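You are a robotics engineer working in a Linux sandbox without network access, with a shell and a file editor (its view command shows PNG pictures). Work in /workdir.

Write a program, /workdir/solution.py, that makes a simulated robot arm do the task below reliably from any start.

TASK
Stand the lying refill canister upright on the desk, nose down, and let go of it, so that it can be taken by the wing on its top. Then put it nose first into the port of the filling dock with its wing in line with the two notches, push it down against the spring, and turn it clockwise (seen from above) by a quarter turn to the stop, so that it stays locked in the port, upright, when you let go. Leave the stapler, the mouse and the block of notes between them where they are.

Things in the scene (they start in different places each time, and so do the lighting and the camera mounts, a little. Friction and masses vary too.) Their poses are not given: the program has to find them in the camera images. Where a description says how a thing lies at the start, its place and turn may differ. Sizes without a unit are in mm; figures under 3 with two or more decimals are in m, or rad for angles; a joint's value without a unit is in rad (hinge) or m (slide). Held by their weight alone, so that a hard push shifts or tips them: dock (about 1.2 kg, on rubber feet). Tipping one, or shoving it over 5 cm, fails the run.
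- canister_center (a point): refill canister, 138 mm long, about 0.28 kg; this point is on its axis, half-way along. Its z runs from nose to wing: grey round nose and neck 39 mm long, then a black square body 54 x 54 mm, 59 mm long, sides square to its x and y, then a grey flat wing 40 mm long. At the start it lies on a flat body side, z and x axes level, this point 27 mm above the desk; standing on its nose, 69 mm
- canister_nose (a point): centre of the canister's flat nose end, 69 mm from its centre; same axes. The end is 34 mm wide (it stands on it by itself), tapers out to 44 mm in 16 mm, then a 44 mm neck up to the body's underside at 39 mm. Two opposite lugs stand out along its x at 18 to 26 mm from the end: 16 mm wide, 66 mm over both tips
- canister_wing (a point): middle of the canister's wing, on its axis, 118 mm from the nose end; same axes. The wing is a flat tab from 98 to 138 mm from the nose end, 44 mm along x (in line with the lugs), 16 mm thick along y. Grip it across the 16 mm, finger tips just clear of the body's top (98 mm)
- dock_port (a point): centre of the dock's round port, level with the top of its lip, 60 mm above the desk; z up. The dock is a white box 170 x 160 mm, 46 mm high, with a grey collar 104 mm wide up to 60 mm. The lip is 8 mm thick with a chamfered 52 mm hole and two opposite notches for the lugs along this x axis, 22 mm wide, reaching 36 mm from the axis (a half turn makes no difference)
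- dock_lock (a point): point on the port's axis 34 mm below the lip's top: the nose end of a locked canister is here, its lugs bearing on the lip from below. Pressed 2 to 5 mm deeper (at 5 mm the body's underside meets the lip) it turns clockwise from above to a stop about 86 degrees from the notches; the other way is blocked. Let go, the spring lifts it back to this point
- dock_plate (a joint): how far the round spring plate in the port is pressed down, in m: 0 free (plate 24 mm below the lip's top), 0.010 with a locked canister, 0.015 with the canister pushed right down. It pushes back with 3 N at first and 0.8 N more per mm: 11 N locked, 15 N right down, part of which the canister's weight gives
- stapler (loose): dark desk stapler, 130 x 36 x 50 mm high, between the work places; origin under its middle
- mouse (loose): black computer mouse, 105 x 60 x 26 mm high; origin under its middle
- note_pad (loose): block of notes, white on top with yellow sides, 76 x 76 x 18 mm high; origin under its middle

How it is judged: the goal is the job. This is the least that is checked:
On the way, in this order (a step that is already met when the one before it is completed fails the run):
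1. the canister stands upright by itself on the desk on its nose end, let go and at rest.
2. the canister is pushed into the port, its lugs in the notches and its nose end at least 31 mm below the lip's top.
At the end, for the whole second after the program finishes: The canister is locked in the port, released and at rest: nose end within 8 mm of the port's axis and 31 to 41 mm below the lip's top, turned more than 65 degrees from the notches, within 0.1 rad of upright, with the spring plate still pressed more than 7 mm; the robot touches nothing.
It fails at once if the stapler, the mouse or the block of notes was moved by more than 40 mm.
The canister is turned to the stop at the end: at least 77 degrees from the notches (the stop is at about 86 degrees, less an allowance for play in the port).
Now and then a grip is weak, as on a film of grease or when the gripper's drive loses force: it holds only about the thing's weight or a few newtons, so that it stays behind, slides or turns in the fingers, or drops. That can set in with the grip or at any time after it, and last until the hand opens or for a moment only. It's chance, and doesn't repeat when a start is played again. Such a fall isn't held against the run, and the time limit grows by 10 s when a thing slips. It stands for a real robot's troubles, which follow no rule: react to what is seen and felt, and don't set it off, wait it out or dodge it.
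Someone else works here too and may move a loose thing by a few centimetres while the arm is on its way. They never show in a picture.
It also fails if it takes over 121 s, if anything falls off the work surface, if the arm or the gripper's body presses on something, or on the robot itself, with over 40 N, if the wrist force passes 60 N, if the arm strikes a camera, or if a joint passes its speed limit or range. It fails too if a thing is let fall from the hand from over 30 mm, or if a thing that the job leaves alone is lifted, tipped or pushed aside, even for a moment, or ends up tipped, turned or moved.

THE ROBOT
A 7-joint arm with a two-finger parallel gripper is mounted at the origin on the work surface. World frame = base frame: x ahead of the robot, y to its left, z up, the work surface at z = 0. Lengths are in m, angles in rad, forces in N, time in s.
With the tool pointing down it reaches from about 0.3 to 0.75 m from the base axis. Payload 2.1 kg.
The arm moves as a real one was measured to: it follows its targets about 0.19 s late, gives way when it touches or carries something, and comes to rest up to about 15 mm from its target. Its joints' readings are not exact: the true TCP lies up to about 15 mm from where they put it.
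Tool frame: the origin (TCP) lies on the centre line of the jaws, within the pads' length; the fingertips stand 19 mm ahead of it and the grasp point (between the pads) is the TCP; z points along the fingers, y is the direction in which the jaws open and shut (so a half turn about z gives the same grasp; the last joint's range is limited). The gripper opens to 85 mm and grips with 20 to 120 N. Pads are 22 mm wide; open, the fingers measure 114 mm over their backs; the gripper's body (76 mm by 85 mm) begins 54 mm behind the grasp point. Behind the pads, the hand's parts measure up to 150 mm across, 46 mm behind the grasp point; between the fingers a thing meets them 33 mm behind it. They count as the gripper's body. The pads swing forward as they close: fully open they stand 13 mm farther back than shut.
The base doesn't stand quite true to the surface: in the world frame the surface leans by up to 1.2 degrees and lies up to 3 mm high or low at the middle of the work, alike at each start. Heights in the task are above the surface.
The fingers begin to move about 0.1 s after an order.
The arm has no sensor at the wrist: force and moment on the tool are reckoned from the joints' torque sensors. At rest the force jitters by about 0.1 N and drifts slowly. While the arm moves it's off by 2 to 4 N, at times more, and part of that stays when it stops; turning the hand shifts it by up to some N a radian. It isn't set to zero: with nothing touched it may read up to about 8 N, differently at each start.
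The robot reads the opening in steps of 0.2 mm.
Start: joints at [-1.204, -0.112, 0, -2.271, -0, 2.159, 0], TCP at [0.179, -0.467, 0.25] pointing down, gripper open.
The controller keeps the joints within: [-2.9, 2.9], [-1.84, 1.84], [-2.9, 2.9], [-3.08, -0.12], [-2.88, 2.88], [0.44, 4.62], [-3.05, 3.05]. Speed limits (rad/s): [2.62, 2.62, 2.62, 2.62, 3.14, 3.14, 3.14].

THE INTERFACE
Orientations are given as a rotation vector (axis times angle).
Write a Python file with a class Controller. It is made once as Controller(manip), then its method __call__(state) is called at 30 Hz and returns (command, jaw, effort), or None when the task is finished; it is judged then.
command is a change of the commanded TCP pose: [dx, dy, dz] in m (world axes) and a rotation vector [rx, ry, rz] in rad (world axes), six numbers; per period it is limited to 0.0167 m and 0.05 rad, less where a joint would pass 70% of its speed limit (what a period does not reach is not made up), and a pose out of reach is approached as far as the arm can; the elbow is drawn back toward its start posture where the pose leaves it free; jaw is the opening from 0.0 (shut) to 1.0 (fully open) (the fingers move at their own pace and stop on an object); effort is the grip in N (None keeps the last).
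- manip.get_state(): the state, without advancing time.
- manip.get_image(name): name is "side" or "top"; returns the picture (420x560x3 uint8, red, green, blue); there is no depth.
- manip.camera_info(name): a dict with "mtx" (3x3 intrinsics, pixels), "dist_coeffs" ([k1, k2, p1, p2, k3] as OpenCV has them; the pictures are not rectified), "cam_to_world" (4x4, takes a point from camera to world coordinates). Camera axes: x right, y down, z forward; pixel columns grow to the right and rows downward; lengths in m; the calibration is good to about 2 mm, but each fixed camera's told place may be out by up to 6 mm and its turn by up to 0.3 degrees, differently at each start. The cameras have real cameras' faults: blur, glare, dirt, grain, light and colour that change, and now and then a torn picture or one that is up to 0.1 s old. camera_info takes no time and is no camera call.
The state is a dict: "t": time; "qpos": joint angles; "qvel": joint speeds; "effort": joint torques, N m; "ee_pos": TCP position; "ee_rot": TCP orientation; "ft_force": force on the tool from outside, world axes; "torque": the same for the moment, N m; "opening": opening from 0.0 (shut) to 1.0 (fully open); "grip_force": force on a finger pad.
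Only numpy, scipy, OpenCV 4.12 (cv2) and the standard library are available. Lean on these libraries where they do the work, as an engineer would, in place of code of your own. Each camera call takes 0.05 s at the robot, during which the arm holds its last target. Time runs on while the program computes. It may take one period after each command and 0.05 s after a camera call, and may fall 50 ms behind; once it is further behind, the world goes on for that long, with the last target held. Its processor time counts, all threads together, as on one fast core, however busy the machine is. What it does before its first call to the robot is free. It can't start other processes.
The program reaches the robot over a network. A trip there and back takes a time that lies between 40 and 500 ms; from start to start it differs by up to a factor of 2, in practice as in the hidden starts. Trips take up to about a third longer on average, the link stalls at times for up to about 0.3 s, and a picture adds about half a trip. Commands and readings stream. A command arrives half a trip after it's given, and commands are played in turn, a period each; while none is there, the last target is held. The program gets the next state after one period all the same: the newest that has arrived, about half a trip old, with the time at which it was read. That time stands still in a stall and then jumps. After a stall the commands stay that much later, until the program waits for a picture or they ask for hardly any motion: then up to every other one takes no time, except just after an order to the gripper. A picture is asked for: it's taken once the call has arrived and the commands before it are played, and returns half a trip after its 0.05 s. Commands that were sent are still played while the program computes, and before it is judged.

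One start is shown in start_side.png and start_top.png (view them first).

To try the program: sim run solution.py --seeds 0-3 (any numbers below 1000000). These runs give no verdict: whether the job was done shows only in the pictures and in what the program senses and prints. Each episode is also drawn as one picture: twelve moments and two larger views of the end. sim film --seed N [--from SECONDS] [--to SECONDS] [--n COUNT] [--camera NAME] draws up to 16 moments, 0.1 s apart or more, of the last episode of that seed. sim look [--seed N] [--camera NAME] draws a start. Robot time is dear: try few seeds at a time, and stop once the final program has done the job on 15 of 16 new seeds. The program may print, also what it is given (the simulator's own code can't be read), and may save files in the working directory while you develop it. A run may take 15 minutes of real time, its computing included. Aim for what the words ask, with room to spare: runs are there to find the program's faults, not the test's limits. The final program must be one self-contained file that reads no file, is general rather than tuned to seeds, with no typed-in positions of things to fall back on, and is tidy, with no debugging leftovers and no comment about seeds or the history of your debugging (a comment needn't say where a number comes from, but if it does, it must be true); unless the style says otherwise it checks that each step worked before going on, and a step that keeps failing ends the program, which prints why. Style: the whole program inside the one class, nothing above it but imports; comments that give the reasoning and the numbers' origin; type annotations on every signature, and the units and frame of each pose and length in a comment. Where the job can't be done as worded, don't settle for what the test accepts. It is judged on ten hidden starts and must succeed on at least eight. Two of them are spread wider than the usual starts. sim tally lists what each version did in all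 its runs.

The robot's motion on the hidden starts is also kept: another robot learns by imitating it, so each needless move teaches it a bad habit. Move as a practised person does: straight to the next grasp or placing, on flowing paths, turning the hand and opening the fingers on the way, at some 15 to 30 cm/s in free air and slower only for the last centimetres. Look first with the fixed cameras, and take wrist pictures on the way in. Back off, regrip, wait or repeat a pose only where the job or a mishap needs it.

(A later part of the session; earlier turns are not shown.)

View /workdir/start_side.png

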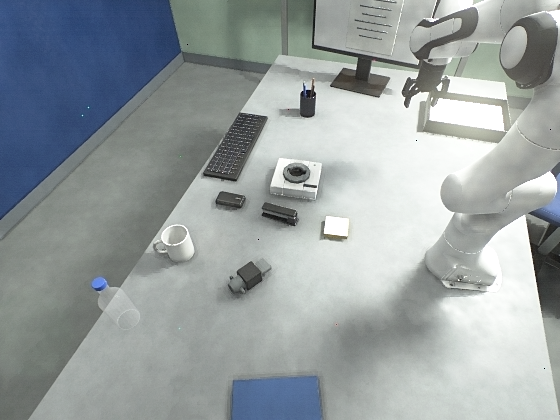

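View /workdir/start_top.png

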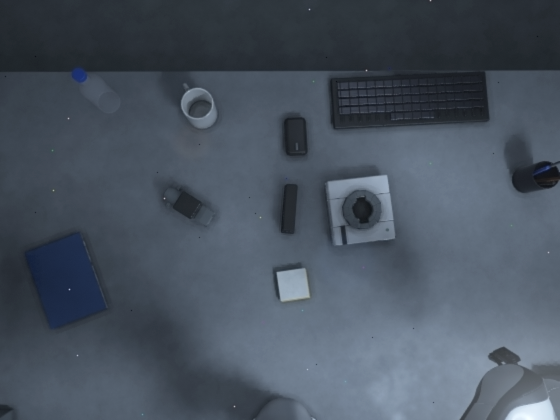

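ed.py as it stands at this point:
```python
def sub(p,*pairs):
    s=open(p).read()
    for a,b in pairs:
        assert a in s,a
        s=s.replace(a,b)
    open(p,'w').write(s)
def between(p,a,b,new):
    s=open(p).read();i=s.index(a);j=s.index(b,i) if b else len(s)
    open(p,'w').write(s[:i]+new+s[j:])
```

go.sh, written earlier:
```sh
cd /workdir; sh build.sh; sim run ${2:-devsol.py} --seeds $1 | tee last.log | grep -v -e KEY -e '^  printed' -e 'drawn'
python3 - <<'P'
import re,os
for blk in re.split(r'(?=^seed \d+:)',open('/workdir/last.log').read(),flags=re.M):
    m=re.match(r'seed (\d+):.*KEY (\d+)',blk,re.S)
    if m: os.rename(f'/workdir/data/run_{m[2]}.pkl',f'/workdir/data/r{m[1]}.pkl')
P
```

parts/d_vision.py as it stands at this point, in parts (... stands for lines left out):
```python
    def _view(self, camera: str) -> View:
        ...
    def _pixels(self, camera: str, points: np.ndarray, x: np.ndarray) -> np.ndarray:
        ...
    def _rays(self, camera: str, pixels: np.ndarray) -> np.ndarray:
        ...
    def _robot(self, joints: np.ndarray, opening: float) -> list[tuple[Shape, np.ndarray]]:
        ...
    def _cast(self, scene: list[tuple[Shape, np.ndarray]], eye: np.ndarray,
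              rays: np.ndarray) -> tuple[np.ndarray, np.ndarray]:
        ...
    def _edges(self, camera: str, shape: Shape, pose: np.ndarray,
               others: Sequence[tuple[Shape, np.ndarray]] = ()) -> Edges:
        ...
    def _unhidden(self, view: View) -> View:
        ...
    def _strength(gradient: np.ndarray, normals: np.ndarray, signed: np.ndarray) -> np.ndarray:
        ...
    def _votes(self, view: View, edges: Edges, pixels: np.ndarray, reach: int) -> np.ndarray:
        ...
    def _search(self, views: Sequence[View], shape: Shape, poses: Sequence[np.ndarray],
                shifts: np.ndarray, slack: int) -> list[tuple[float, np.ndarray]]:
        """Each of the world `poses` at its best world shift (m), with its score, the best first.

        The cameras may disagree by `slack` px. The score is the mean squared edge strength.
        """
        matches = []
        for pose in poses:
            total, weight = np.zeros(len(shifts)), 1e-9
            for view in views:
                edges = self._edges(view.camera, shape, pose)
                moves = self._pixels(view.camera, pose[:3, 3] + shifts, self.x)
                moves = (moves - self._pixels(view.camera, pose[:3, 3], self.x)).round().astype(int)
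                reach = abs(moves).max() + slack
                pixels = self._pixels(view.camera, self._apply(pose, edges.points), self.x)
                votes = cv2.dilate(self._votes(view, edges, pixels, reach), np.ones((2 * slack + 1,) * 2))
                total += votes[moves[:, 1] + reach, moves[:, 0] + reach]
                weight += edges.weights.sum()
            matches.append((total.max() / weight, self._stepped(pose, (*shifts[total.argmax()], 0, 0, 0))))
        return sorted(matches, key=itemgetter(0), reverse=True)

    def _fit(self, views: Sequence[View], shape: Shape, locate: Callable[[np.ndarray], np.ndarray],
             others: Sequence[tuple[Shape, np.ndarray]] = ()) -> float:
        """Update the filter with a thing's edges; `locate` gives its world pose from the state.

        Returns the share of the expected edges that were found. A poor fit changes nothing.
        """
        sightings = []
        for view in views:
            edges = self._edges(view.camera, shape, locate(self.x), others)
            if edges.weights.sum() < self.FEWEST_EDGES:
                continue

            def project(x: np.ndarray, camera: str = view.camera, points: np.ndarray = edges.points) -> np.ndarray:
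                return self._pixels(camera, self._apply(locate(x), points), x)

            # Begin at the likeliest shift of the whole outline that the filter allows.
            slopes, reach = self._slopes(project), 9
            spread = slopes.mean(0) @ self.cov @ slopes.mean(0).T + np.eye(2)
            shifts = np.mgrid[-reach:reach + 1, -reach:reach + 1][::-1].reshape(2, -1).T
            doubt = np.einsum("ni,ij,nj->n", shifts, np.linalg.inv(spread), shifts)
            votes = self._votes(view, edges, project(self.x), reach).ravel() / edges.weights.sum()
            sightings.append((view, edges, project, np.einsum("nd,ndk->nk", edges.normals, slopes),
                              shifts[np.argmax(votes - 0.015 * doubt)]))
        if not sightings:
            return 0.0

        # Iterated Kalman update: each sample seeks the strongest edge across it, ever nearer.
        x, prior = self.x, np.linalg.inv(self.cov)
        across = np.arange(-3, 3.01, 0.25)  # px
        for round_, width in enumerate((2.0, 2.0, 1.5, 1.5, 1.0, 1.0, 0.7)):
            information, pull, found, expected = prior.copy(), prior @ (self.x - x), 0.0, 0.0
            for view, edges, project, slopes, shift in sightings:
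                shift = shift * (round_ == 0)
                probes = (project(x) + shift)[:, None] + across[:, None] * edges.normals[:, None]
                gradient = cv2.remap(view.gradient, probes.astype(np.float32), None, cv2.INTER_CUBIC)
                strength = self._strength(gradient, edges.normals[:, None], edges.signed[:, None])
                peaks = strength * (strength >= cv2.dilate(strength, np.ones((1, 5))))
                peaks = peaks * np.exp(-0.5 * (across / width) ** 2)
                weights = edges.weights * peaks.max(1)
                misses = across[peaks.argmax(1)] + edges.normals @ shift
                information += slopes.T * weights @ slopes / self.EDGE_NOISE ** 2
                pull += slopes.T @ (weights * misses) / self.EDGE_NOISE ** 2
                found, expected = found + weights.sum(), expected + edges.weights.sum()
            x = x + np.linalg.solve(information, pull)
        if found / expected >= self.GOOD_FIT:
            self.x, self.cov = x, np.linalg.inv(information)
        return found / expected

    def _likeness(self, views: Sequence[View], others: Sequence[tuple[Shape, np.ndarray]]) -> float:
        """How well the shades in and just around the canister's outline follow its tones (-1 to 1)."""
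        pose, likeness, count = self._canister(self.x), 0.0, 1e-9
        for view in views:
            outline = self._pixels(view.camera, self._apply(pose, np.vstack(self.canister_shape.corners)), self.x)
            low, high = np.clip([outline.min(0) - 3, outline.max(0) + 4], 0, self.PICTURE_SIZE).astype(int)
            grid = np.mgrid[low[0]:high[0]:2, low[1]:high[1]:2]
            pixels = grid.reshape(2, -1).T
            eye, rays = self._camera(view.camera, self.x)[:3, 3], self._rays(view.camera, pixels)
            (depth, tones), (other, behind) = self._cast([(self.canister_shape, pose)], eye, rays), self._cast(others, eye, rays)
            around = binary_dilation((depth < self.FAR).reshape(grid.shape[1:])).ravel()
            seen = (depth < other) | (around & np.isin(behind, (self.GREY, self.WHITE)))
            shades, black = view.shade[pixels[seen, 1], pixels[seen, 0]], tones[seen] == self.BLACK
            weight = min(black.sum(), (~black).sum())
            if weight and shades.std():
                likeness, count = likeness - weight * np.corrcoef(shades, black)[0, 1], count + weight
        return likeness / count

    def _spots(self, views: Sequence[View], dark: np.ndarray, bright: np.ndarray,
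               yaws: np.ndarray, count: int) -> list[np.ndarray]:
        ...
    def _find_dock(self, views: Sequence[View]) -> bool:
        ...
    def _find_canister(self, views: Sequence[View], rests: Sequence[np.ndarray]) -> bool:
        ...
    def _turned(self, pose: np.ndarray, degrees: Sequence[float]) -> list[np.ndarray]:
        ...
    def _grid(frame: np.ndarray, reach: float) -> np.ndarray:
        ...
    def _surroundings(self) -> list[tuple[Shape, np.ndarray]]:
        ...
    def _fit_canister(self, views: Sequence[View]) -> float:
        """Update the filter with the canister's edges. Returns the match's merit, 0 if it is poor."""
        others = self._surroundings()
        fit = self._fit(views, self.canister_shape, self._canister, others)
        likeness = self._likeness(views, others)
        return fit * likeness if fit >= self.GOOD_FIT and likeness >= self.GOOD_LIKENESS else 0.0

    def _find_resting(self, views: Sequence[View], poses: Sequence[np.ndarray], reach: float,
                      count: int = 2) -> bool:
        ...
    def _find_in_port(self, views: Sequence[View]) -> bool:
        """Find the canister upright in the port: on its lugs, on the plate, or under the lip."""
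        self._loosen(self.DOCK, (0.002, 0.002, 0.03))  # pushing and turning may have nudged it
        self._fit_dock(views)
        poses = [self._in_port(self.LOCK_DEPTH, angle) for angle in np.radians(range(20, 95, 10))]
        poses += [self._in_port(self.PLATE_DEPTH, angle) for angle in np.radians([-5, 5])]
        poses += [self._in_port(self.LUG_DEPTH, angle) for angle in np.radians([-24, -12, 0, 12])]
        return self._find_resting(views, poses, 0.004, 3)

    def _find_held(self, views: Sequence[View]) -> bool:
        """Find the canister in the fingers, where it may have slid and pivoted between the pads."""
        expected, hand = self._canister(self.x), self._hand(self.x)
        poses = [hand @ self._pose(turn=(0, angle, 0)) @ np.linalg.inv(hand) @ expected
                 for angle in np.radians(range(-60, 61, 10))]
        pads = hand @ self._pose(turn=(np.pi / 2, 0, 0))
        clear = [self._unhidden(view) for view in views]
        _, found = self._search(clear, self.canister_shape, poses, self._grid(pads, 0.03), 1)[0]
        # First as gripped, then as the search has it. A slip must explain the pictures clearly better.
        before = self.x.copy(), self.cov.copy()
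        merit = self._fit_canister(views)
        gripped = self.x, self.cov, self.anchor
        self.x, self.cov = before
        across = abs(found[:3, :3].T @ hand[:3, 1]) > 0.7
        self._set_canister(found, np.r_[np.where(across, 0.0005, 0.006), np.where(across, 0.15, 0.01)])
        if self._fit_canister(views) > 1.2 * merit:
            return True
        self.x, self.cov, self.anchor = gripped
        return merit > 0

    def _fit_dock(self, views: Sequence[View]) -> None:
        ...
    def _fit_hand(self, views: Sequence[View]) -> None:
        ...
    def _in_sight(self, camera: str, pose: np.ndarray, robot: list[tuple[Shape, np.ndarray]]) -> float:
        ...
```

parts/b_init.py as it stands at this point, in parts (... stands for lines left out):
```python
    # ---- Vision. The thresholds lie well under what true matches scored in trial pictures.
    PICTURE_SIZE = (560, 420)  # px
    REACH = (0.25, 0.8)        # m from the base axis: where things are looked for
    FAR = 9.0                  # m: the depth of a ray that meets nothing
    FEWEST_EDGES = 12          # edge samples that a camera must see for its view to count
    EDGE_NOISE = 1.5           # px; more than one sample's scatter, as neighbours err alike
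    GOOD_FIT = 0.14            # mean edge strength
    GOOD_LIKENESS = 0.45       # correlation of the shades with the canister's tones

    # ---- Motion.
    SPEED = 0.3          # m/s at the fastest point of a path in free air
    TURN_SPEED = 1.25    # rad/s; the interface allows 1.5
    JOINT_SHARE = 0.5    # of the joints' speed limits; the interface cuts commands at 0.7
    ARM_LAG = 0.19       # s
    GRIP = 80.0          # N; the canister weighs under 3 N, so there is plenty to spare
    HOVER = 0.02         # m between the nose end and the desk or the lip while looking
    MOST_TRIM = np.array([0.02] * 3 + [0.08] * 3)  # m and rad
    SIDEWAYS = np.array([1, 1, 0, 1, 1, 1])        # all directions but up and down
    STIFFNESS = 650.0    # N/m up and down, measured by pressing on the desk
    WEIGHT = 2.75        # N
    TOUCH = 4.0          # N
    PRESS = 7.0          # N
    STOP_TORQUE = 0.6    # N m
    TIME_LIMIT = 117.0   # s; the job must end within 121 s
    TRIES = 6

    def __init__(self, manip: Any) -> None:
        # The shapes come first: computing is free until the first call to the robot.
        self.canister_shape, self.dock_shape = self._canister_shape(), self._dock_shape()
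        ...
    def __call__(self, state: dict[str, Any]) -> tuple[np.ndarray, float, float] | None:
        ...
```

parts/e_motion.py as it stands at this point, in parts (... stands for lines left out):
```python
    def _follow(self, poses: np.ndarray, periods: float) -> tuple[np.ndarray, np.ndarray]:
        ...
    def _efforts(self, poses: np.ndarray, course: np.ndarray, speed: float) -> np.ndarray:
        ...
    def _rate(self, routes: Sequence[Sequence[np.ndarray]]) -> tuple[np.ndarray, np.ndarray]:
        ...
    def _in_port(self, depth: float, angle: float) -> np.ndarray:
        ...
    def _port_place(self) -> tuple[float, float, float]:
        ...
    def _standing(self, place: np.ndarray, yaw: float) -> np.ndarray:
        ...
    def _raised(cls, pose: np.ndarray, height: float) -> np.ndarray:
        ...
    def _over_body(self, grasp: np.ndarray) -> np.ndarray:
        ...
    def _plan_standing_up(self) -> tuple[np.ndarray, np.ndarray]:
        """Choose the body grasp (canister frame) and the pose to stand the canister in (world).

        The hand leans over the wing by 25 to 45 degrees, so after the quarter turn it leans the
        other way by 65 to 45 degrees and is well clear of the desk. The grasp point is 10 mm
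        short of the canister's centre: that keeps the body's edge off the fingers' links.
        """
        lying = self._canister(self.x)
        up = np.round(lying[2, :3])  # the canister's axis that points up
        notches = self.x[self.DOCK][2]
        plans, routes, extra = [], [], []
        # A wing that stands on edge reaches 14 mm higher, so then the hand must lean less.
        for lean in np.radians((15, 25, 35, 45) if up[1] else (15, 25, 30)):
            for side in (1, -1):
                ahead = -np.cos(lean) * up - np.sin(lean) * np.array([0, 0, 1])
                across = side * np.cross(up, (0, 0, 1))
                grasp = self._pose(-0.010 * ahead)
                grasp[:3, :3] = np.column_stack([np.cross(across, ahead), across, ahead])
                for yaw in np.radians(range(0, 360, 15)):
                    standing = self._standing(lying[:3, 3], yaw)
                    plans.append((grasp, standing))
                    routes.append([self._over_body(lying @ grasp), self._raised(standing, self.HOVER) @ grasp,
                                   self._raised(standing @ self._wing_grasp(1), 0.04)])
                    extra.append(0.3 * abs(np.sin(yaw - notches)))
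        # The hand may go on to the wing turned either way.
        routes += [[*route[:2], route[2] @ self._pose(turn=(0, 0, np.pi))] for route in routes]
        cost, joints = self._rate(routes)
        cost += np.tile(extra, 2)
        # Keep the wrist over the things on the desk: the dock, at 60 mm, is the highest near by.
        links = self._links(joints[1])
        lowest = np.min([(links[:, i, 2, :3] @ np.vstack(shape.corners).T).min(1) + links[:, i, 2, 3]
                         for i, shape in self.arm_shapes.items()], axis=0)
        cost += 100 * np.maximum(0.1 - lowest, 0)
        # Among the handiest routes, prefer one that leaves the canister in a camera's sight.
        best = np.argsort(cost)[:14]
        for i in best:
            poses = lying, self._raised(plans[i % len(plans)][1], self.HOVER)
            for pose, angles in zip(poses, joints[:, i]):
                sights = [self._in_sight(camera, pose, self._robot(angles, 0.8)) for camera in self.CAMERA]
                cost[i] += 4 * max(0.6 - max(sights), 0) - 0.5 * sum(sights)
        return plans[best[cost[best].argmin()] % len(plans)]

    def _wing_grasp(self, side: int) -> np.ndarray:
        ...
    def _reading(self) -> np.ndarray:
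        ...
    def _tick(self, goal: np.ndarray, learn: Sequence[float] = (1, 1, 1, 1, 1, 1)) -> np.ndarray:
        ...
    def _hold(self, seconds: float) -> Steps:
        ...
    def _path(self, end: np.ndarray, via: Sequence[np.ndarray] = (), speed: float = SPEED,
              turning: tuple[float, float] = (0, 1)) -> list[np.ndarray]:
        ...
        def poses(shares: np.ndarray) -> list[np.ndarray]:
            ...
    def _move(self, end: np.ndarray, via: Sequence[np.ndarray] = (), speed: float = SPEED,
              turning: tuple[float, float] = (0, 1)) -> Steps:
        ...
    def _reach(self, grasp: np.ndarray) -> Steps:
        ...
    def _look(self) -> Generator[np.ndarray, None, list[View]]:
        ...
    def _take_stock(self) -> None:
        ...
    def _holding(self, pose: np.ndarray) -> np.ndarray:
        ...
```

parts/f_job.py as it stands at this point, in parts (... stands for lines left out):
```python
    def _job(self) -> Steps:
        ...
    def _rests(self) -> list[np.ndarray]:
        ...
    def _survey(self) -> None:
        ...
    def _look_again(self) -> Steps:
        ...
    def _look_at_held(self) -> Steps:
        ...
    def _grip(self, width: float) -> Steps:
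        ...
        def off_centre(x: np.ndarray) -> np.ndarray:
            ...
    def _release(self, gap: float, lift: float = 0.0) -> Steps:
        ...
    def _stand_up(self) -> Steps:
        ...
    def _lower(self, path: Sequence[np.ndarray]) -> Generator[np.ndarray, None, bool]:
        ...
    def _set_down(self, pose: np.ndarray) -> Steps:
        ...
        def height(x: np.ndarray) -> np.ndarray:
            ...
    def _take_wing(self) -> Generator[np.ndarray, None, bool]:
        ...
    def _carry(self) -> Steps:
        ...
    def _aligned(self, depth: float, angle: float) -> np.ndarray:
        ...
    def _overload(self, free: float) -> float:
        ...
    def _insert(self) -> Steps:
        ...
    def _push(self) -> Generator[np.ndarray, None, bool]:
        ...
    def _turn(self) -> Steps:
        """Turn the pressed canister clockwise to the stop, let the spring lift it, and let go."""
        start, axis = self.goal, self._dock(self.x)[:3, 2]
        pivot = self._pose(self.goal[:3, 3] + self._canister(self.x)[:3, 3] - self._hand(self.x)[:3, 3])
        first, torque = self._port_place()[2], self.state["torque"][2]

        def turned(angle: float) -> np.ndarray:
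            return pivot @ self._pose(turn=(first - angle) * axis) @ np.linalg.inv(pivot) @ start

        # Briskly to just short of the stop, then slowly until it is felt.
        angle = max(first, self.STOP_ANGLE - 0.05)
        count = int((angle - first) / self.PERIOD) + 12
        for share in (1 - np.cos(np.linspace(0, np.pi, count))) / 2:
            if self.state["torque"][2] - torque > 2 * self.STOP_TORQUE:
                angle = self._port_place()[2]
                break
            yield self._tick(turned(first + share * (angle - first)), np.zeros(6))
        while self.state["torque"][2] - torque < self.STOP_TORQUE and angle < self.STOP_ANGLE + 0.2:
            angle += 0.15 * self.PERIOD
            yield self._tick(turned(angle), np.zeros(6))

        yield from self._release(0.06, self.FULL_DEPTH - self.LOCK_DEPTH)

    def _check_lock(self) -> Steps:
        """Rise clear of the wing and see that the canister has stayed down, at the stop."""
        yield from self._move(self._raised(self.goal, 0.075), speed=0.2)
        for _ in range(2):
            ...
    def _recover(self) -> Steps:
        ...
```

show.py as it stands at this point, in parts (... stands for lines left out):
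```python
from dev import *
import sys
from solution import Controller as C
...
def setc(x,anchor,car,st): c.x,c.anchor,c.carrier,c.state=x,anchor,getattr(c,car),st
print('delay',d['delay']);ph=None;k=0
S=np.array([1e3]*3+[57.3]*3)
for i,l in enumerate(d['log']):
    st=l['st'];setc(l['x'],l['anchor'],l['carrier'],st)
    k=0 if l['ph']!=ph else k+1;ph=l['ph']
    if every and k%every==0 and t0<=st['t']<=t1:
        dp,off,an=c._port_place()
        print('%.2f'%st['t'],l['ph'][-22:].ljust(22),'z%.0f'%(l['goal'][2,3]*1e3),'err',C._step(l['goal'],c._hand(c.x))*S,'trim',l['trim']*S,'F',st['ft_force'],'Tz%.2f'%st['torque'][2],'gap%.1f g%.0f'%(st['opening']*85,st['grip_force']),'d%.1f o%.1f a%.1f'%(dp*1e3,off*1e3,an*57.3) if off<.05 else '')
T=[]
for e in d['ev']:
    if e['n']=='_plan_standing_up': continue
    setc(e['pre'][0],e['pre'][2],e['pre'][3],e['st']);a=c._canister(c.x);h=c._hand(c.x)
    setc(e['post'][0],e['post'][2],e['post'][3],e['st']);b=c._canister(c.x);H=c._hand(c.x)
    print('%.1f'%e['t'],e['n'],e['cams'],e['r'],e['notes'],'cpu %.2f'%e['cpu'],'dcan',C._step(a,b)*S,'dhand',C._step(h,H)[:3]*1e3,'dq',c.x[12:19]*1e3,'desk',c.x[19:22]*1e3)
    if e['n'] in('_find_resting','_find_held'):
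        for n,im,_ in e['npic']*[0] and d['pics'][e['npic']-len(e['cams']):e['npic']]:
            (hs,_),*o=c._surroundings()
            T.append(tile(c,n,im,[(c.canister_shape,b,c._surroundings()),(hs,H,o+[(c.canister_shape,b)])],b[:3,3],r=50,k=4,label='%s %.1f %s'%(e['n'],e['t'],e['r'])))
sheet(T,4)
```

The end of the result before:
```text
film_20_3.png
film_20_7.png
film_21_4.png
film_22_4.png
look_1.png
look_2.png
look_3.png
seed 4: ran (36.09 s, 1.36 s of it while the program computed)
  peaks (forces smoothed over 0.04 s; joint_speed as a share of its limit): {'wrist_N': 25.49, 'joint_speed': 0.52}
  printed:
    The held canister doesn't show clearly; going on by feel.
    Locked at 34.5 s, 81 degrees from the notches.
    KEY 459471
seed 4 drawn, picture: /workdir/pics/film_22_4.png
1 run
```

```bash
cd /workdir; python3 - <<'E'
from ed import *
between('parts/d_vision.py','    def _fit(','    def _likeness','''    def _fit(self, views: Sequence[View], shape: Shape, locate: Callable[[np.ndarray], np.ndarray],
             others: Sequence[tuple[Shape, np.ndarray]] = ()) -> float:
        """Update the filter with a thing's edges; `locate` gives its world pose from the state.

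        This is an iterated Kalman update, in which each edge sample seeks the strongest edge
        across it, within an ever narrower window. Returns the mean strength of the edges
        found. A poor fit changes nothing.
        """
        start, prior = self.x, np.linalg.inv(self.cov)
        across = np.arange(-3, 3.01, 0.25)  # px
        for round_, width in enumerate((2.5, 2.5, 2.0, 2.0, 2.0, 1.5, 1.5, 1.0, 1.0, 0.7)):
            if round_ in (0, 4):  # which edges show changes with the pose
                sightings = [self._sighting(view, shape, locate, others) for view in views]
            information, pull, found, expected = prior.copy(), prior @ (start - self.x), 0.0, 1e-9
            for view, (edges, slopes) in zip(views, sightings):
                if edges.weights.sum() < self.FEWEST_EDGES:
                    continue
                pixels = self._pixels(view.camera, self._apply(locate(self.x), edges.points), self.x)
                shift = self._likely_shift(view, edges, pixels, slopes.mean(0)) if round_ == 0 else np.zeros(2)
                probes = (pixels + shift)[:, None] + across[:, None] * edges.normals[:, None]
                gradient = cv2.remap(view.gradient, probes.astype(np.float32), None, cv2.INTER_CUBIC)
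                strength = self._strength(gradient, edges.normals[:, None], edges.signed[:, None])
                peaks = strength * (strength >= cv2.dilate(strength, np.ones((1, 5))))
                peaks = peaks * np.exp(-0.5 * (across / width) ** 2)
                weights = edges.weights * peaks.max(1)
                misses = across[peaks.argmax(1)] + edges.normals @ shift
                rows = np.einsum("nd,ndk->nk", edges.normals, slopes)
                information += rows.T * weights @ rows / self.EDGE_NOISE ** 2
                pull += rows.T @ (weights * misses) / self.EDGE_NOISE ** 2
                found, expected = found + weights.sum(), expected + edges.weights.sum()
            self.x = self.x + np.linalg.solve(information, pull)
        good = found / expected >= self.GOOD_FIT
        self.x, self.cov = (self.x, np.linalg.inv(information)) if good else (start, self.cov)
        return found / expected

    def _sighting(self, view: View, shape: Shape, locate: Callable[[np.ndarray], np.ndarray],
                  others: Sequence[tuple[Shape, np.ndarray]]) -> tuple[Edges, np.ndarray]:
        """A thing's visible edges, and how their pixels move with the filter state."""
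        edges = self._edges(view.camera, shape, locate(self.x), others)

        def project(x: np.ndarray) -> np.ndarray:
            return self._pixels(view.camera, self._apply(locate(x), edges.points), x)

        return edges, self._slopes(project)

    def _likely_shift(self, view: View, edges: Edges, pixels: np.ndarray, slopes: np.ndarray) -> np.ndarray:
        """The shift (px) of a whole outline that fits best, among those that the filter allows."""
        reach = 9
        shifts = np.mgrid[-reach:reach + 1, -reach:reach + 1][::-1].reshape(2, -1).T
        doubt = np.einsum("ni,ij,nj->n", shifts, np.linalg.inv(slopes @ self.cov @ slopes.T + np.eye(2)), shifts)
        votes = self._votes(view, edges, pixels, reach).ravel() / edges.weights.sum()
        return shifts[np.argmax(votes - 0.015 * doubt)]

''')
sub('parts/d_vision.py',
("            matches.append((total.max() / weight,","            # Of two shifts that look alike, such as along a line of sight, the smaller wins.\n            total = total / weight - 0.4 * np.linalg.norm(shifts, axis=1)\n            matches.append((total.max(),"),
("return fit * likeness if fit >= self.GOOD_FIT and likeness >= self.GOOD_LIKENESS else 0.0",
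 "# Between the black fingers the grey wing is in shade, and its presence is felt anyway.\n        alike = likeness >= self.GOOD_LIKENESS or self.held_gap\n        return fit * likeness if fit >= self.GOOD_FIT and alike else 0.0"),
("        before = self.x.copy(), self.cov.copy()\n","        across = abs(found[:3, :3].T @ hand[:3, 1]) > 0.7\n        self._loosen(self.CANISTER, np.r_[np.where(across, 0, 0.0015), np.where(across, 0.015, 0)])\n        before = self.x.copy(), self.cov.copy()\n"),
("        self.x, self.cov = before\n        across = abs(found[:3, :3].T @ hand[:3, 1]) > 0.7\n","        self.x, self.cov = before\n"),
("range(20, 95, 10)","range(26, 97, 10)"))
sub('parts/b_init.py',("GOOD_LIKENESS = 0.45","GOOD_LIKENESS = 0.4 "),("STOP_TORQUE = 0.6","STOP_TORQUE = 0.7"))
sub('parts/e_motion.py',("                cost[i] += 4 * max(0.6 - max(sights), 0) - 0.5 * sum(sights)","                cost[i] += 4 * max(0.6 - max(sights), 0) - np.dot(sights, (0.4, 0.8))"),("np.argsort(cost)[:14]","np.argsort(cost)[:24]"))
between('parts/f_job.py','        # Briskly','        yield from self._release(0.06','''        # Briskly to the stop, then slowly on until the hand stalls against it. Friction in the
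        # port takes up to 0.6 N m, so the torque alone doesn't tell.
        angle = max(first, self.STOP_ANGLE)
        count = int((angle - first) / self.PERIOD) + 12
        brisk = first + (angle - first) * (1 - np.cos(np.linspace(0, np.pi, count))) / 2
        slow = angle + np.arange(0, 0.2, 0.15 * self.PERIOD)
        reached = []
        for angle in np.r_[brisk, slow]:
            reached.append(self._port_place()[2])
            strain = self.state["torque"][2] - torque
            stalled = len(reached) > self.delay and reached[-1] - reached[-4] < 0.006
            if strain > self.STOP_TORQUE * (1 if stalled and reached[-1] > self.STOP_ANGLE - 0.1 else 3):
                break
            yield self._tick(turned(angle), np.zeros(6))
''')
sub('show.py',("if e['n']=='_plan_standing_up': continue","if e['n'] in('_plan_standing_up','_find_canister','_find_in_port'): continue"),("if e['n'] in('_find_resting','_find_held'):","if e['n'] in('_find_resting','_find_held') and e['t']>2:"),("r=50,k=4","r=50,k=3"),("sheet(T,4)","sheet(T,5,f'z{seed}.png')"))
E
sh go.sh 3,13,16; for s in 3 13 16; do python3 show.py $s 0; done
```

```text
seed 3: ran (57.78 s, 2.34 s of it while the program computed)
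  peaks (forces smoothed over 0.04 s; joint_speed as a share of its limit): {'wrist_N': 24.52, 'joint_speed': 0.52}; upsets: ['canister was moved 25 mm at 4.0 s']
    At 9.7 s the canister slipped out of the fingers.
    At 17.6 s the canister slipped out of the fingers.
    Locked at 56.1 s, 81 degrees from the notches.
seed 13: ran (100.24 s, 3.82 s of it while the program computed)
  peaks (forces smoothed over 0.04 s; joint_speed as a share of its limit): {'wrist_N': 35.62, 'joint_speed': 0.63}; upsets: ['canister was moved 32 mm at 4.6 s']
    At 38.1 s the canister wasn't seen locked at the stop.
    At 50.3 s the canister wasn't seen locked at the stop.
    At 61.7 s the canister wasn't seen locked at the stop.
    At 73.5 s the canister wasn't seen locked at the stop.
    At 85.3 s the canister wasn't seen locked at the stop.
    At 97.1 s the canister wasn't seen locked at the stop.
    Gave up at 98.0 s: 6 tries failed; in the last, the canister wasn't seen locked at the stop.
seed 16: ran (72.48 s, 2.98 s of it while the program computed)
  peaks (forces smoothed over 0.04 s; joint_speed as a share of its limit): {'wrist_N': 35.02, 'joint_speed': 0.65}; upsets: ['canister was moved 20 mm at 4.2 s']
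    At 37.5 s the canister wasn't seen locked at the stop.
    At 49.6 s the canister wasn't seen locked at the stop.
    At 60.5 s the canister wasn't seen locked at the stop.
    Locked at 70.8 s, 81 degrees from the notches.
3 run
delay 15
0.8 _find_dock ['top', 'side'] True d0.45 cpu 0.27 dcan [ 0.  -0.   1.1  0.1  0.1  0. ] dhand [0. 0. 0.] dq [0. 0. 0. 0. 0. 0. 0.] desk [-0.2  2.4  2.4]
0.8 _find_resting ['top', 'side'] True c0.29 L0.74 c0.21 L0.51 c0.25 L0.72 c0.21 L0.65 c0.19 L0.47 c0.20 L0.65 cpu 0.21 dcan [492.5 183.9  25.4  86.8  27.4  27.5] dhand [0. 0. 0.] dq [0. 0. 0. 0. 0. 0. 0.] desk [-0.5 -0.   0.2]
0.8 _fit_hand ['top', 'side'] None h0.42 cpu 0.06 dcan [-1.7  0.4  0.3  0.  -0.  -0. ] dhand [ 3.6  0.8 -0.5] dq [3.3 2.  3.2 0.9 2.2 1.5 1.3] desk [-0.2 -0.   0.1]
6.0 _fit_hand ['top', 'side'] None h0.33 cpu 0.06 dcan [ 1.2 -0.6  0.2 -0.  -0.   0. ] dhand [ 0.6  1.2 -0.2] dq [4.5 3.2 3.8 1.8 4.  3.8 1.9] desk [ 0.1 -0.3  0. ]
6.0 _find_resting ['top', 'side'] True c0.29 L0.73 c0.29 L0.72 cpu 0.14 dcan [-12.2  21.2  -0.3  -0.   -0.1   0.5] dhand [ 0.2 -0.1  0.2] dq [4.5 3.1 3.8 2.1 4.1 3.9 2. ] desk [-0.1 -0.6 -1.4]
11.8 _fit_hand ['side'] None h0.37 cpu 0.02 dcan [ 0.  0.  0. -0.  0. -0.] dhand [-0.8  0.8  0.6] dq [4.3 1.2 5.6 1.5 6.2 2.4 1.7] desk [-0.  -0.9 -1.2]
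11.8 _find_resting ['side'] True c0.30 L0.70 c0.31 L0.70 cpu 0.04 dcan [13.9  7.   0.1  0.   0.   2.8] dhand [-0.1 -0.  -0.1] dq [4.3 1.2 5.6 1.4 6.2 2.3 1.7] desk [ 0.  -0.6 -1. ]
13.8 _fit_hand ['side'] None h0.19 cpu 0.03 dcan [ 0.2  0.4 -0.1  0.   0.  -0. ] dhand [-0.5  0.2 -0.7] dq [3.3 2.2 6.9 0.7 6.8 2.8 2. ] desk [-0.2 -0.3 -0.9]
13.8 _find_resting ['side'] True c0.31 L0.71 c0.30 L0.69 cpu 0.05 dcan [-0.1 -0.2 -0.1 -0.   0.  -0.6] dhand [0. 0. 0.] dq [3.3 2.2 6.9 0.8 6.8 2.8 2. ] desk [-0.2 -0.5 -0.6]
20.3 _fit_hand ['top', 'side'] None h0.44 cpu 0.07 dcan [ 0.  -0.   1.1  0.1  0.   0. ] dhand [-0.7 -2.2 -2.4] dq [ 0.7  5.1  5.9 -0.5 11.7  1.   1.5] desk [0.5 1.5 0.1]
20.3 _find_resting ['top', 'side'] True c0.27 L0.72 c0.27 L0.72 cpu 0.10 dcan [ 6.9  3.8 -1.2 -0.1 -0.   0. ] dhand [ 0.1 -0.1  0. ] dq [ 0.6  5.1  5.8 -0.3 11.8  0.9  1.6] desk [ 0.4  1.3 -0. ]
22.6 _fit_hand ['side'] None h0.22 cpu 0.02 dcan [ 0.2  0.1 -0.3 -0.   0.  -0. ] dhand [-0.2  0.  -0.6] dq [-0.4  6.4  6.9 -0.  11.1  0.9  2.2] desk [0.1 1.  0. ]
22.6 _find_resting ['side'] True c0.32 L0.68 c0.34 L0.72 cpu 0.06 dcan [ 0.8  0.4 -0.   0.  -0.   2.4] dhand [ 0. -0.  0.] dq [-0.4  6.4  6.9  0.1 11.2  0.8  2.2] desk [ 0.1  1.  -0.2]
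28.4 _fit_hand ['top', 'side'] None h0.38 cpu 0.06 dcan [-6.1 -0.6 -9.4  0.1  1.  -0.4] dhand [-3.8 -2.6 -7.3] dq [-4.6 12.9  7.6 -4.2 22.2 13.5 -1.2] desk [-1.4  1.7 -0.2]
28.4 _find_held ['top', 'side'] True c0.31 L0.69 c0.36 L0.73 cpu 0.10 dcan [-2.6  2.8  4.4  1.   1.   0.1] dhand [0.1 0.  0.1] dq [-4.3 13.   7.5 -4.  22.1 13.1 -1.2] desk [-1.5  1.5  1.4]
34.5 _fit_hand ['top', 'side'] None h0.37 cpu 0.06 dcan [-0.  -0.   0.1  0.  -0.  -0. ] dhand [-0.   0.1  0. ] dq [-4.4 12.8  7.7 -4.2 22.  13.3 -2.8] desk [-1.4  1.5  1.4]
34.5 _find_resting ['top', 'side'] True c0.22 L0.72 c0.22 L0.68 cpu 0.10 dcan [11.8 -3.6  0.1  0.   0.  -6.1] dhand [-0.   0.  -0.1] dq [-4.3 12.9  7.7 -4.2 21.9 13.3 -2.8] desk [-1.4  1.9  1.3]
40.7 _fit_hand ['side'] None h0.21 cpu 0.03 dcan [-0.  -0.1 -0.   0.   0.   0. ] dhand [-0.  -0.1 -0. ] dq [-4.5 13.   7.7 -4.1 21.9 13.4 -2.9] desk [-1.4  2.   1.4]
40.7 _find_held ['side'] True c0.24 L0.57 c0.32 L0.71 cpu 0.05 dcan [-6.6 -0.5  6.3  0.  -0.3  0.1] dhand [ 0. -0. -0.] dq [-4.5 13.2  7.6 -3.9 21.8 13.4 -3.2] desk [-1.4  2.   1.9]
56.1 _fit_hand ['side'] None h0.37 cpu 0.03 dcan [ 0.1  0.3 -0.1 -0.  -0.   0. ] dhand [0.  0.2 0.4] dq [-3.9 12.3  7.3 -4.5 21.7 13.7 -3.2] desk [-1.4  2.6  2. ]
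56.1 _find_resting ['side'] True c0.32 L0.78 c0.32 L0.80 c0.32 L0.79 cpu 0.06 dcan [   0.3    0.8    4.2    0.5   -0.2 -171.1] dhand [-0.1 -0.1 -0. ] dq [-4.  12.4  7.3 -4.6 21.7 13.8 -3.2] desk [-1.5  2.9  1.7]
delay 15
0.8 _find_dock ['top', 'side'] True d0.45 cpu 0.27 dcan [ 0.  -0.   0.6  0.5  0.2  0. ] dhand [0. 0. 0.] dq [0. 0. 0. 0. 0. 0. 0.] desk [-0.9  8.5  2.7]
0.8 _find_resting ['top', 'side'] True c0.33 L0.79 c0.24 L0.75 c0.33 L0.79 c0.23 L0.75 c0.18 L0.46 c0.18 L0.47 cpu 0.21 dcan [ 603.5  322.8   27.1    0.8 -125.9 -127.8] dhand [0. 0. 0.] dq [0. 0. 0. 0. 0. 0. 0.] desk [-1.2  6.2  1.8]
0.8 _fit_hand ['top', 'side'] None h0.45 cpu 0.06 dcan [-1.5 -0.7 -0.4 -0.1  0.  -0.1] dhand [ 4.3  1.7 -1. ] dq [ 4.3  1.9  4.1 -0.3  2.6  0.8  0.6] desk [-1.1  4.7  1.7]
7.0 _fit_hand ['top', 'side'] None h0.40 cpu 0.06 dcan [ 0.8  2.   0.4  0.1 -0.   0. ] dhand [-1.9 -1.4 -2.8] dq [ 1.8  3.7  7.9 -1.7  6.1 -3.2  2. ] desk [-1.2  6.3  1.8]
7.0 _find_resting ['top', 'side'] True c0.27 L0.74 c0.27 L0.74 cpu 0.12 dcan [-16.4 -27.1  -0.3  -0.   -0.1  -2.4] dhand [0.1 0.1 0. ] dq [ 1.7  3.5  8.1 -1.7  6.  -2.8  2. ] desk [-1.3  5.9  0.5]
12.4 _fit_hand ['side'] None h0.51 cpu 0.03 dcan [ 0.7  0.1  0.7 -0.2  0.  -0.3] dhand [ 0.7 -1.2  0.2] dq [ 2.2  2.7  5.4 -2.5  9.1 -2.   2.5] desk [-1.8  5.1  1.7]
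12.4 _find_held ['side'] True c0.24 L0.65 c0.22 L0.20 cpu 0.06 dcan [ 0.9 -6.4 -0.6  0.1  0.  -0.3] dhand [ 0.8 -1.2 -1.6] dq [ 2.4  5.6  3.7 -2.  12.6  1.3  1.8] desk [-1.1  8.2  1. ]
18.5 _fit_hand ['side'] None h0.41 cpu 0.03 dcan [-0.  -0.   0.1  0.  -0.  -0. ] dhand [-0.1  0.3  0.2] dq [ 3.4  8.   2.2 -1.3 13.9  5.2  1.4] desk [-0.1 10.6  0.3]
18.5 _find_resting ['side'] True c0.33 L0.69 c0.32 L0.69 cpu 0.05 dcan [ 2.3  2.5 -0.1 -0.   0.   1. ] dhand [ 0.  -0.1 -0.1] dq [ 3.3  8.1  2.1 -1.3 14.   5.2  1.3] desk [-0.1 10.3  0.6]
25.0 _fit_hand ['side'] None h0.26 cpu 0.03 dcan [-0.1 -0.1  0.   0.  -0.  -0.1] dhand [-0.1 -0.1  0. ] dq [ 3.2  8.1  1.8 -1.3 14.4  4.9  1.7] desk [-0.1 10.2  0.6]
25.0 _find_held ['side'] True c0.29 L0.54 c0.29 L0.60 cpu 0.05 dcan [-1.2 -0.1  0.3 -0.1  0.   0. ] dhand [-0.2 -0.3 -0.1] dq [ 3.4  8.9  1.3 -0.7 13.2  4.8  1.7] desk [-0.2 10.3  2.3]
37.3 _fit_hand ['side'] None h0.46 cpu 0.03 dcan [ 0.2  0.4 -0.1  0.  -0.   0.1] dhand [ 0.2  0.1 -0.2] dq [ 3.4  9.1  1.7 -0.8 13.   5.5  1.1] desk [-0.3 10.3  2.3]
37.3 _find_resting ['side'] True c0.25 L0.79 c0.25 L0.75 c0.23 L0.71 cpu 0.07 dcan [-1.2  2.8  5.2  0.7  1.  11. ] dhand [ 0. -0.  0.] dq [ 3.2  9.3  1.9 -0.7 12.7  5.7  1.2] desk [-0.4 10.4  3. ]
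38.1 _fit_hand ['side'] None h0.49 cpu 0.02 dcan [-0.1 -0.  -0.  -0.  -0.   0. ] dhand [ 0.1  0.1 -0.1] dq [ 3.2  9.5  2.  -0.7 12.6  6.   0.8] desk [-0.4 10.4  2.9]
38.1 _find_resting ['side'] True c0.25 L0.73 c0.25 L0.80 c0.23 L0.71 cpu 0.06 dcan [ 0.2 -0.5 -0.   0.  -0.  -0.1] dhand [0. 0. 0.] dq [ 3.1  9.6  2.2 -0.5 12.4  6.2  0.8] desk [-0.5 10.6  3.7]
40.0 _fit_hand ['top', 'side'] None h0.47 cpu 0.05 dcan [-0. -0.  0.  0. -0. -0.] dhand [-0.  0. -0.] dq [ 3.1  9.6  2.2 -0.6 12.3  6.2  0.9] desk [-0.6 10.7  3.7]
40.0 _find_resting ['top', 'side'] True c0.25 L0.79 c0.26 L0.73 c0.23 L0.70 cpu 0.10 dcan [  23.6 -584.5   19.    -0.3    1.1  -92.7] dhand [0. 0. 0.] dq [ 3.1  9.7  2.2 -0.5 12.1  6.3  0.9] desk [-0.7 11.   4.5]
49.5 _fit_hand ['side'] None h0.49 cpu 0.03 dcan [ 0.1 -0.  -0.   0.  -0.   0. ] dhand [ 0.1  0.1 -0. ] dq [ 3.1  9.7  2.4 -0.6 12.   6.6  0.7] desk [-0.7 11.1  4.4]
49.5 _find_resting ['side'] True c0.26 L0.78 c0.25 L0.74 c0.22 L0.70 cpu 0.06 dcan [-1.1  3.4 10.6  0.8  0.8 12.3] dhand [ 0. -0.  0.] dq [ 2.9  9.8  2.6 -0.4 11.8  6.8  0.7] desk [-0.8 11.3  5.1]
50.3 _fit_hand ['side'] None h0.53 cpu 0.03 dcan [-0. -0. -0. -0. -0.  0.] dhand [-0. -0. -0.] dq [ 3.   9.9  2.6 -0.4 11.6  6.8  0.5] desk [-0.9 11.3  5. ]
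50.3 _find_resting ['side'] True c0.25 L0.79 c0.25 L0.74 c0.22 L0.70 cpu 0.06 dcan [ 0.2 -0.7 -0.   0.  -0.   0.2] dhand [ 0. -0.  0.] dq [ 2.8 10.   2.8 -0.3 11.4  6.9  0.6] desk [-1.  11.5  5.6]
51.6 _fit_hand ['side'] None h0.28 cpu 0.03 dcan [-0.  0.  0. -0. -0.  0.] dhand [-0.  -0.1 -0.1] dq [ 2.8 10.2  2.6 -0.1 11.5  7.   1.1] desk [-1.  11.4  5.5]
51.6 _find_resting ['side'] True c0.25 L0.78 c0.23 L0.74 c0.21 L0.70 cpu 0.06 dcan [-0.1  1.2 -0.6  0.   0.1  0.4] dhand [ 0. -0.  0.] dq [ 2.6 10.3  2.9  0.  11.3  7.2  1.1] desk [-1.1 11.6  6.2]
60.8 _fit_hand ['side'] None h0.48 cpu 0.02 dcan [ 0. -0. -0.  0.  0.  0.] dhand [ 0.  0. -0.] dq [ 2.7 10.4  2.8 -0.  11.2  7.2  0.8] desk [-1.1 11.6  6. ]
60.8 _find_resting ['side'] True c0.24 L0.79 c0.23 L0.77 c0.21 L0.75 cpu 0.06 dcan [-1.7  1.1  5.3  1.2  0.7 11.7] dhand [ 0. -0.  0.] dq [ 2.6 10.5  3.   0.1 11.   7.4  0.8] desk [-1.2 11.8  6.4]
61.7 _fit_hand ['side'] None h0.51 cpu 0.03 dcan [-0.  0. -0.  0. -0.  0.] dhand [-0.  0. -0.] dq [ 2.6 10.5  3.   0.1 10.9  7.3  0.7] desk [-1.2 11.8  6.4]
61.7 _find_resting ['side'] True c0.24 L0.80 c0.24 L0.74 c0.21 L0.75 cpu 0.06 dcan [ 0.1 -0.2 -0.   0.  -0.  -0.1] dhand [ 0. -0.  0.] dq [ 2.5 10.6  3.2  0.3 10.8  7.5  0.7] desk [-1.3 11.9  6.7]
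63.0 _fit_hand ['side'] None h0.33 cpu 0.02 dcan [-0.  0.  0. -0. -0.  0.] dhand [-0.  -0.1 -0.1] dq [ 2.5 10.8  3.   0.4 10.8  7.5  1.3] desk [-1.4 11.8  6.7]
63.0 _find_resting ['side'] True c0.24 L0.79 c0.23 L0.73 c0.21 L0.75 cpu 0.05 dcan [ 0.5 -1.3 -0.4  0.   0.  -0.6] dhand [ 0. -0.  0.] dq [ 2.4 10.9  3.2  0.5 10.7  7.6  1.4] desk [-1.4 11.9  7. ]
72.7 _fit_hand ['side'] None h0.50 cpu 0.03 dcan [ 0. -0. -0.  0. -0.  0.] dhand [ 0.  0. -0.] dq [ 2.5 10.9  3.2  0.4 10.6  7.6  1.2] desk [-1.5 12.   6.9]
72.7 _find_resting ['side'] True c0.24 L0.75 c0.25 L0.78 c0.23 L0.75 cpu 0.06 dcan [-1.3  0.6  5.5  0.9  0.7 11.6] dhand [0. 0. 0.] dq [ 2.4 11.   3.3  0.6 10.4  7.7  1.2] desk [-1.5 12.1  7.3]
73.5 _fit_hand ['side'] None h0.50 cpu 0.02 dcan [-0.  0. -0.  0. -0.  0.] dhand [-0.  0.  0.] dq [ 2.5 11.   3.3  0.5 10.3  7.7  1.1] desk [-1.5 12.1  7.3]
73.5 _find_resting ['side'] True c0.24 L0.77 c0.25 L0.79 c0.22 L0.75 cpu 0.06 dcan [ 0.   0.2 -0.   0.   0.  -0. ] dhand [0. 0. 0.] dq [ 2.4 11.   3.4  0.6 10.2  7.8  1.1] desk [-1.6 12.2  7.6]
74.8 _fit_hand ['side'] None h0.29 cpu 0.03 dcan [-0.  0. -0. -0. -0.  0.] dhand [-0.  -0.1 -0.1] dq [ 2.4 11.2  3.3  0.8 10.2  7.7  1.6] desk [-1.6 12.1  7.6]
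74.8 _find_resting ['side'] True c0.24 L0.76 c0.24 L0.78 c0.22 L0.75 cpu 0.06 dcan [ 0.7 -1.  -0.3  0.   0.  -0.1] dhand [0. 0. 0.] dq [ 2.4 11.3  3.4  0.8 10.1  7.8  1.6] desk [-1.7 12.2  7.9]
84.5 _fit_hand ['side'] None h0.48 cpu 0.03 dcan [-0.  0. -0.  0.  0.  0.] dhand [ 0.  0. -0.] dq [ 2.4 11.3  3.4  0.8 10.   7.8  1.3] desk [-1.7 12.3  7.8]
84.5 _find_resting ['side'] True c0.24 L0.79 c0.24 L0.78 c0.21 L0.75 cpu 0.07 dcan [-1.3  2.8  5.5  1.2  0.7 13. ] dhand [ 0. -0.  0.] dq [ 2.3 11.3  3.5  0.9  9.9  7.9  1.3] desk [-1.8 12.4  8.2]
85.3 _fit_hand ['side'] None h0.49 cpu 0.03 dcan [-0.  0. -0.  0. -0.  0.] dhand [-0.  0. -0.] dq [ 2.3 11.3  3.5  0.9  9.9  7.9  1.1] desk [-1.8 12.5  8.2]
85.3 _find_resting ['side'] True c0.24 L0.79 c0.24 L0.78 c0.22 L0.76 cpu 0.05 dcan [ 0.1 -0.2 -0.   0.  -0.  -0.1] dhand [ 0. -0.  0.] dq [ 2.2 11.4  3.6  1.   9.7  8.   1.1] desk [-1.8 12.6  8.5]
86.6 _fit_hand ['side'] None h0.43 cpu 0.03 dcan [-0.  0. -0. -0. -0. -0.] dhand [-0.  -0.  -0.1] dq [ 2.3 11.5  3.5  1.1  9.8  7.9  1.6] desk [-1.9 12.5  8.5]
86.6 _find_resting ['side'] True c0.23 L0.78 c0.23 L0.78 c0.21 L0.75 cpu 0.06 dcan [ 0.1  0.9 -0.3  0.   0.  -0.4] dhand [ 0. -0.  0.] dq [ 2.2 11.6  3.6  1.2  9.7  8.   1.6] desk [-1.9 12.6  8.8]
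96.2 _fit_hand ['side'] None h0.49 cpu 0.03 dcan [ 0. -0. -0.  0. -0.  0.] dhand [ 0.  0. -0.] dq [ 2.2 11.6  3.6  1.1  9.7  8.1  1.4] desk [-1.9 12.7  8.7]
96.2 _find_resting ['side'] True c0.25 L0.79 c0.25 L0.78 c0.22 L0.76 cpu 0.06 dcan [-1.6  1.4  5.6  1.2  0.6 12. ] dhand [ 0. -0.  0.] dq [ 2.1 11.7  3.8  1.2  9.5  8.2  1.4] desk [-2.  12.8  9. ]
97.1 _fit_hand ['side'] None h0.51 cpu 0.03 dcan [-0.  0.  0.  0. -0.  0.] dhand [-0.  0. -0.] dq [ 2.1 11.6  3.8  1.2  9.5  8.1  1.2] desk [-2.  12.8  9. ]
97.1 _find_resting ['side'] True c0.25 L0.80 c0.24 L0.78 c0.22 L0.75 cpu 0.06 dcan [ 0.1 -0.2 -0.   0.  -0.  -0.1] dhand [ 0. -0.  0.] dq [ 2.  11.7  3.9  1.3  9.4  8.2  1.2] desk [-2.1 12.9  9.3]
98.5 _fit_hand ['side'] None h0.50 cpu 0.03 dcan [-0. -0. -0.  0. -0. -0.] dhand [-0. -0. -0.] dq [ 2.1 11.7  3.8  1.3  9.4  8.1  1.3] desk [-2.1 12.9  9.2]
98.5 _find_resting ['side'] True c0.24 L0.79 c0.24 L0.78 c0.21 L0.76 cpu 0.06 dcan [ 0.2 -0.8 -0.3  0.   0.  -0.3] dhand [ 0. -0.  0.] dq [ 2.  11.8  3.9  1.4  9.3  8.2  1.3] desk [-2.1 13.   9.5]
delay 14
0.7 _find_dock ['top', 'side'] True d0.49 cpu 0.25 dcan [ 0.  -0.   0.2  0.3  0.1  0. ] dhand [0. 0. 0.] dq [0. 0. 0. 0. 0. 0. 0.] desk [-0.8  4.9  1.9]
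0.7 _find_resting ['top', 'side'] True c0.33 L0.74 c0.29 L0.73 c0.19 L0.67 c0.18 L0.62 c0.25 L0.72 c0.29 L0.74 cpu 0.22 dcan [467.9 324.6  26.7  79.8 -48.9 -49.3] dhand [0. 0. 0.] dq [0. 0. 0. 0. 0. 0. 0.] desk [-0.9  2.3  1.1]
0.7 _fit_hand ['top', 'side'] None h0.48 cpu 0.06 dcan [-1.7  0.4  0.  -0.1 -0.  -0. ] dhand [ 3.1  0.1 -0.2] dq [2.5 2.3 2.3 1.6 3.5 2.1 1.4] desk [-0.6  1.4  1. ]
5.8 _fit_hand ['top', 'side'] None h0.47 cpu 0.06 dcan [ 0.8  5.   1.6  0.2  0.  -0.1] dhand [-4.5 -2.2 -4.5] dq [ 3.4  4.5  2.  -5.8  6.9 -0.8  3.2] desk [-0.4  5.7  1.5]
5.8 _find_resting ['top', 'side'] True c0.32 L0.75 c0.32 L0.75 cpu 0.13 dcan [20.  -3.7 -0.5 -0.1 -0.   1.7] dhand [-0. -0.  0.] dq [ 3.4  4.3  2.  -5.9  6.8 -0.8  3.2] desk [-0.6  4.7  1.1]
11.8 _fit_hand ['top', 'side'] None h0.26 cpu 0.06 dcan [  2.2   1.9 -11.1   0.3   0.8  -0.2] dhand [  2.1  -5.  -10.3] dq [-7.8 16.   9.6 -4.6 11.4  9.6  1.5] desk [0.6 8.5 1.5]
11.8 _find_held ['top', 'side'] True c0.27 L0.59 c0.29 L0.61 cpu 0.10 dcan [-0.  -3.5 -2.2  0.3  0.1 -0.1] dhand [ 0.1 -0.2 -0.7] dq [-9.4 15.2 11.3 -5.1 13.5 11.3  2.4] desk [-0.2  7.   1.1]
20.9 _fit_hand ['top', 'side'] None h0.37 cpu 0.05 dcan [ 0.  -0.   0.5  0.   0.   0. ] dhand [-0.7  0.3  0.6] dq [-8.7 12.3 11.3 -6.2 13.2  9.2  3.4] desk [-0.1  5.   1.2]
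20.9 _find_resting ['top', 'side'] True c0.32 L0.69 c0.31 L0.68 cpu 0.12 dcan [-0.5 -0.4 -0.1 -0.  -0.1  0.8] dhand [ 0.1 -0.1 -0. ] dq [-8.9 12.4 11.3 -6.2 13.2  9.4  3.3] desk [-0.2  5.   0.4]
27.2 _fit_hand ['side'] None h0.19 cpu 0.03 dcan [-0.1 -0.2 -0.1 -0.   0.  -0. ] dhand [-0.2 -0.2 -0.1] dq [-8.9 12.4 11.1 -6.3 13.3  9.4  3.5] desk [-0.2  4.9  0.4]
27.2 _find_held ['side'] True c0.34 L0.71 c0.37 L0.72 cpu 0.05 dcan [-1.2 -0.2  0.8 -0.1  0.1  0. ] dhand [-0.  -0.3 -0.2] dq [-8.6 13.2 10.5 -5.9 12.   9.8  3.6] desk [-0.3  5.7  0.8]
36.7 _fit_hand ['side'] None h0.41 cpu 0.02 dcan [ 0.6  0.7  0.2  0.1 -0.1  0.1] dhand [0.4 0.3 0.5] dq [-8.5 12.5 11.1 -5.7 12.1 10.1  3.1] desk [-0.3  6.3  1.1]
36.7 _find_resting ['side'] True c0.32 L0.74 c0.30 L0.80 c0.31 L0.74 cpu 0.06 dcan [   1.5    4.     7.7    1.6   -0.  -170.4] dhand [0.  0.1 0. ] dq [-8.5 12.6 11.1 -5.7 12.  10.5  3.1] desk [-0.4  6.7  0.7]
37.5 _fit_hand ['side'] None h0.43 cpu 0.02 dcan [-0.1  0.1 -0.1  0.   0.   0. ] dhand [0.2 0.2 0.2] dq [-8.5 12.4 11.5 -5.5 12.  10.5  2.7] desk [-0.4  7.   0.8]
37.5 _find_resting ['side'] True c0.32 L0.73 c0.30 L0.79 c0.31 L0.73 cpu 0.06 dcan [ 0.1 -0.9  0.  -0.  -0.  -0.2] dhand [0.  0.1 0. ] dq [-8.4 12.4 11.5 -5.5 11.9 10.8  2.7] desk [-0.6  7.3  0.9]
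39.2 _fit_hand ['top', 'side'] None h0.41 cpu 0.05 dcan [ 0.  -0.   0.1  0.   0.   0. ] dhand [0.1 0.1 0.3] dq [-8.5 12.  11.7 -5.4 12.2 10.8  2.5] desk [-0.5  7.6  1. ]
39.2 _find_resting ['top', 'side'] True c0.32 L0.74 c0.31 L0.79 c0.31 L0.73 cpu 0.10 dcan [  94.5 -540.9   22.     0.2   -0.6   89.2] dhand [0. 0. 0.] dq [-8.4 12.1 11.7 -5.4 12.1 11.1  2.5] desk [-0.7  7.9  1.1]
48.8 _fit_hand ['side'] None h0.40 cpu 0.02 dcan [ 0.  0. -0.  0. -0.  0.] dhand [0.1 0.1 0. ] dq [-8.4 12.1 11.9 -5.4 12.1 11.1  2.1] desk [-0.7  8.   1. ]
48.8 _find_resting ['side'] True c0.32 L0.77 c0.31 L0.80 c0.31 L0.77 cpu 0.06 dcan [-1.3  0.3  5.7  0.6  1.  11.1] dhand [ 0.   0.1 -0. ] dq [-8.3 12.1 11.9 -5.3 12.  11.4  2.1] desk [-0.8  8.3  1.1]
49.6 _fit_hand ['side'] None h0.45 cpu 0.02 dcan [ 0.  0. -0.  0.  0.  0.] dhand [0.  0.  0.1] dq [-8.4 12.  12.  -5.3 12.1 11.4  2. ] desk [-0.8  8.4  1.2]
49.6 _find_resting ['side'] True c0.32 L0.77 c0.32 L0.81 c0.32 L0.78 cpu 0.06 dcan [-0.   0.2  0.  -0.  -0.  -0.1] dhand [ 0.   0.1 -0. ] dq [-8.3 12.  12.  -5.3 12.  11.6  2. ] desk [-0.9  8.6  1.4]
50.7 _fit_hand ['side'] None h0.22 cpu 0.03 dcan [-0.  0.  0. -0. -0. -0.] dhand [ 0.  -0.1 -0.1] dq [-8.3 12.2 11.9 -5.3 11.9 11.8  2.3] desk [-0.9  8.5  1.4]
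50.7 _find_resting ['side'] True c0.32 L0.77 c0.31 L0.81 c0.32 L0.77 cpu 0.05 dcan [ 1.3 -1.3 -0.4  0.   0.  -1. ] dhand [ 0.   0.1 -0. ] dq [-8.2 12.2 11.9 -5.2 11.8 12.1  2.3] desk [-1.   8.7  1.5]
59.8 _fit_hand ['side'] None h0.44 cpu 0.04 dcan [ 0.  0. -0.  0. -0.  0.] dhand [0.  0.  0.1] dq [-8.2 12.1 12.  -5.2 11.8 12.   2.1] desk [-1.   8.8  1.5]
59.8 _find_resting ['side'] True c0.32 L0.76 c0.31 L0.81 c0.31 L0.78 cpu 0.06 dcan [-1.6  2.2  5.4  0.8  0.8 10.7] dhand [0. 0. 0.] dq [-8.1 12.2 12.  -5.2 11.7 12.2  2.1] desk [-1.1  9.   1.7]
60.5 _fit_hand ['side'] None h0.43 cpu 0.03 dcan [-0.  0. -0.  0.  0.  0.] dhand [-0.  0.  0.] dq [-8.1 12.1 12.  -5.2 11.8 12.1  1.8] desk [-1.1  9.1  1.7]
60.5 _find_resting ['side'] True c0.33 L0.77 c0.32 L0.81 c0.32 L0.78 cpu 0.06 dcan [ 0.2 -0.9  0.  -0.   0.  -0.5] dhand [ 0.   0.1 -0. ] dq [-8.  12.1 12.1 -5.1 11.7 12.3  1.8] desk [-1.2  9.3  1.9]
61.7 _fit_hand ['side'] None h0.29 cpu 0.03 dcan [-0.  0.  0. -0. -0. -0.] dhand [ 0.  -0.1 -0.1] dq [-8.  12.3 12.  -5.1 11.7 12.4  2.1] desk [-1.2  9.2  1.9]
61.7 _find_resting ['side'] True c0.32 L0.76 c0.30 L0.82 c0.31 L0.78 cpu 0.06 dcan [ 0.2  1.4 -0.4  0.   0.  -0. ] dhand [0. 0. 0.] dq [-8.  12.3 12.  -5.1 11.6 12.6  2.1] desk [-1.3  9.4  2.1]
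70.8 _fit_hand ['side'] None h0.43 cpu 0.03 dcan [ 0.  0. -0.  0. -0.  0.] dhand [0. 0. 0.] dq [-8.  12.2 12.1 -5.1 11.6 12.5  1.8] desk [-1.3  9.5  2. ]
70.8 _find_resting ['side'] True c0.31 L0.75 c0.33 L0.77 c0.32 L0.77 cpu 0.06 dcan [-1.3  0.7  5.4  0.8  0.8  7.7] dhand [ 0.  0. -0.] dq [-8.  12.3 12.1 -5.  11.5 12.7  1.8] desk [-1.4  9.7  2.1]
```

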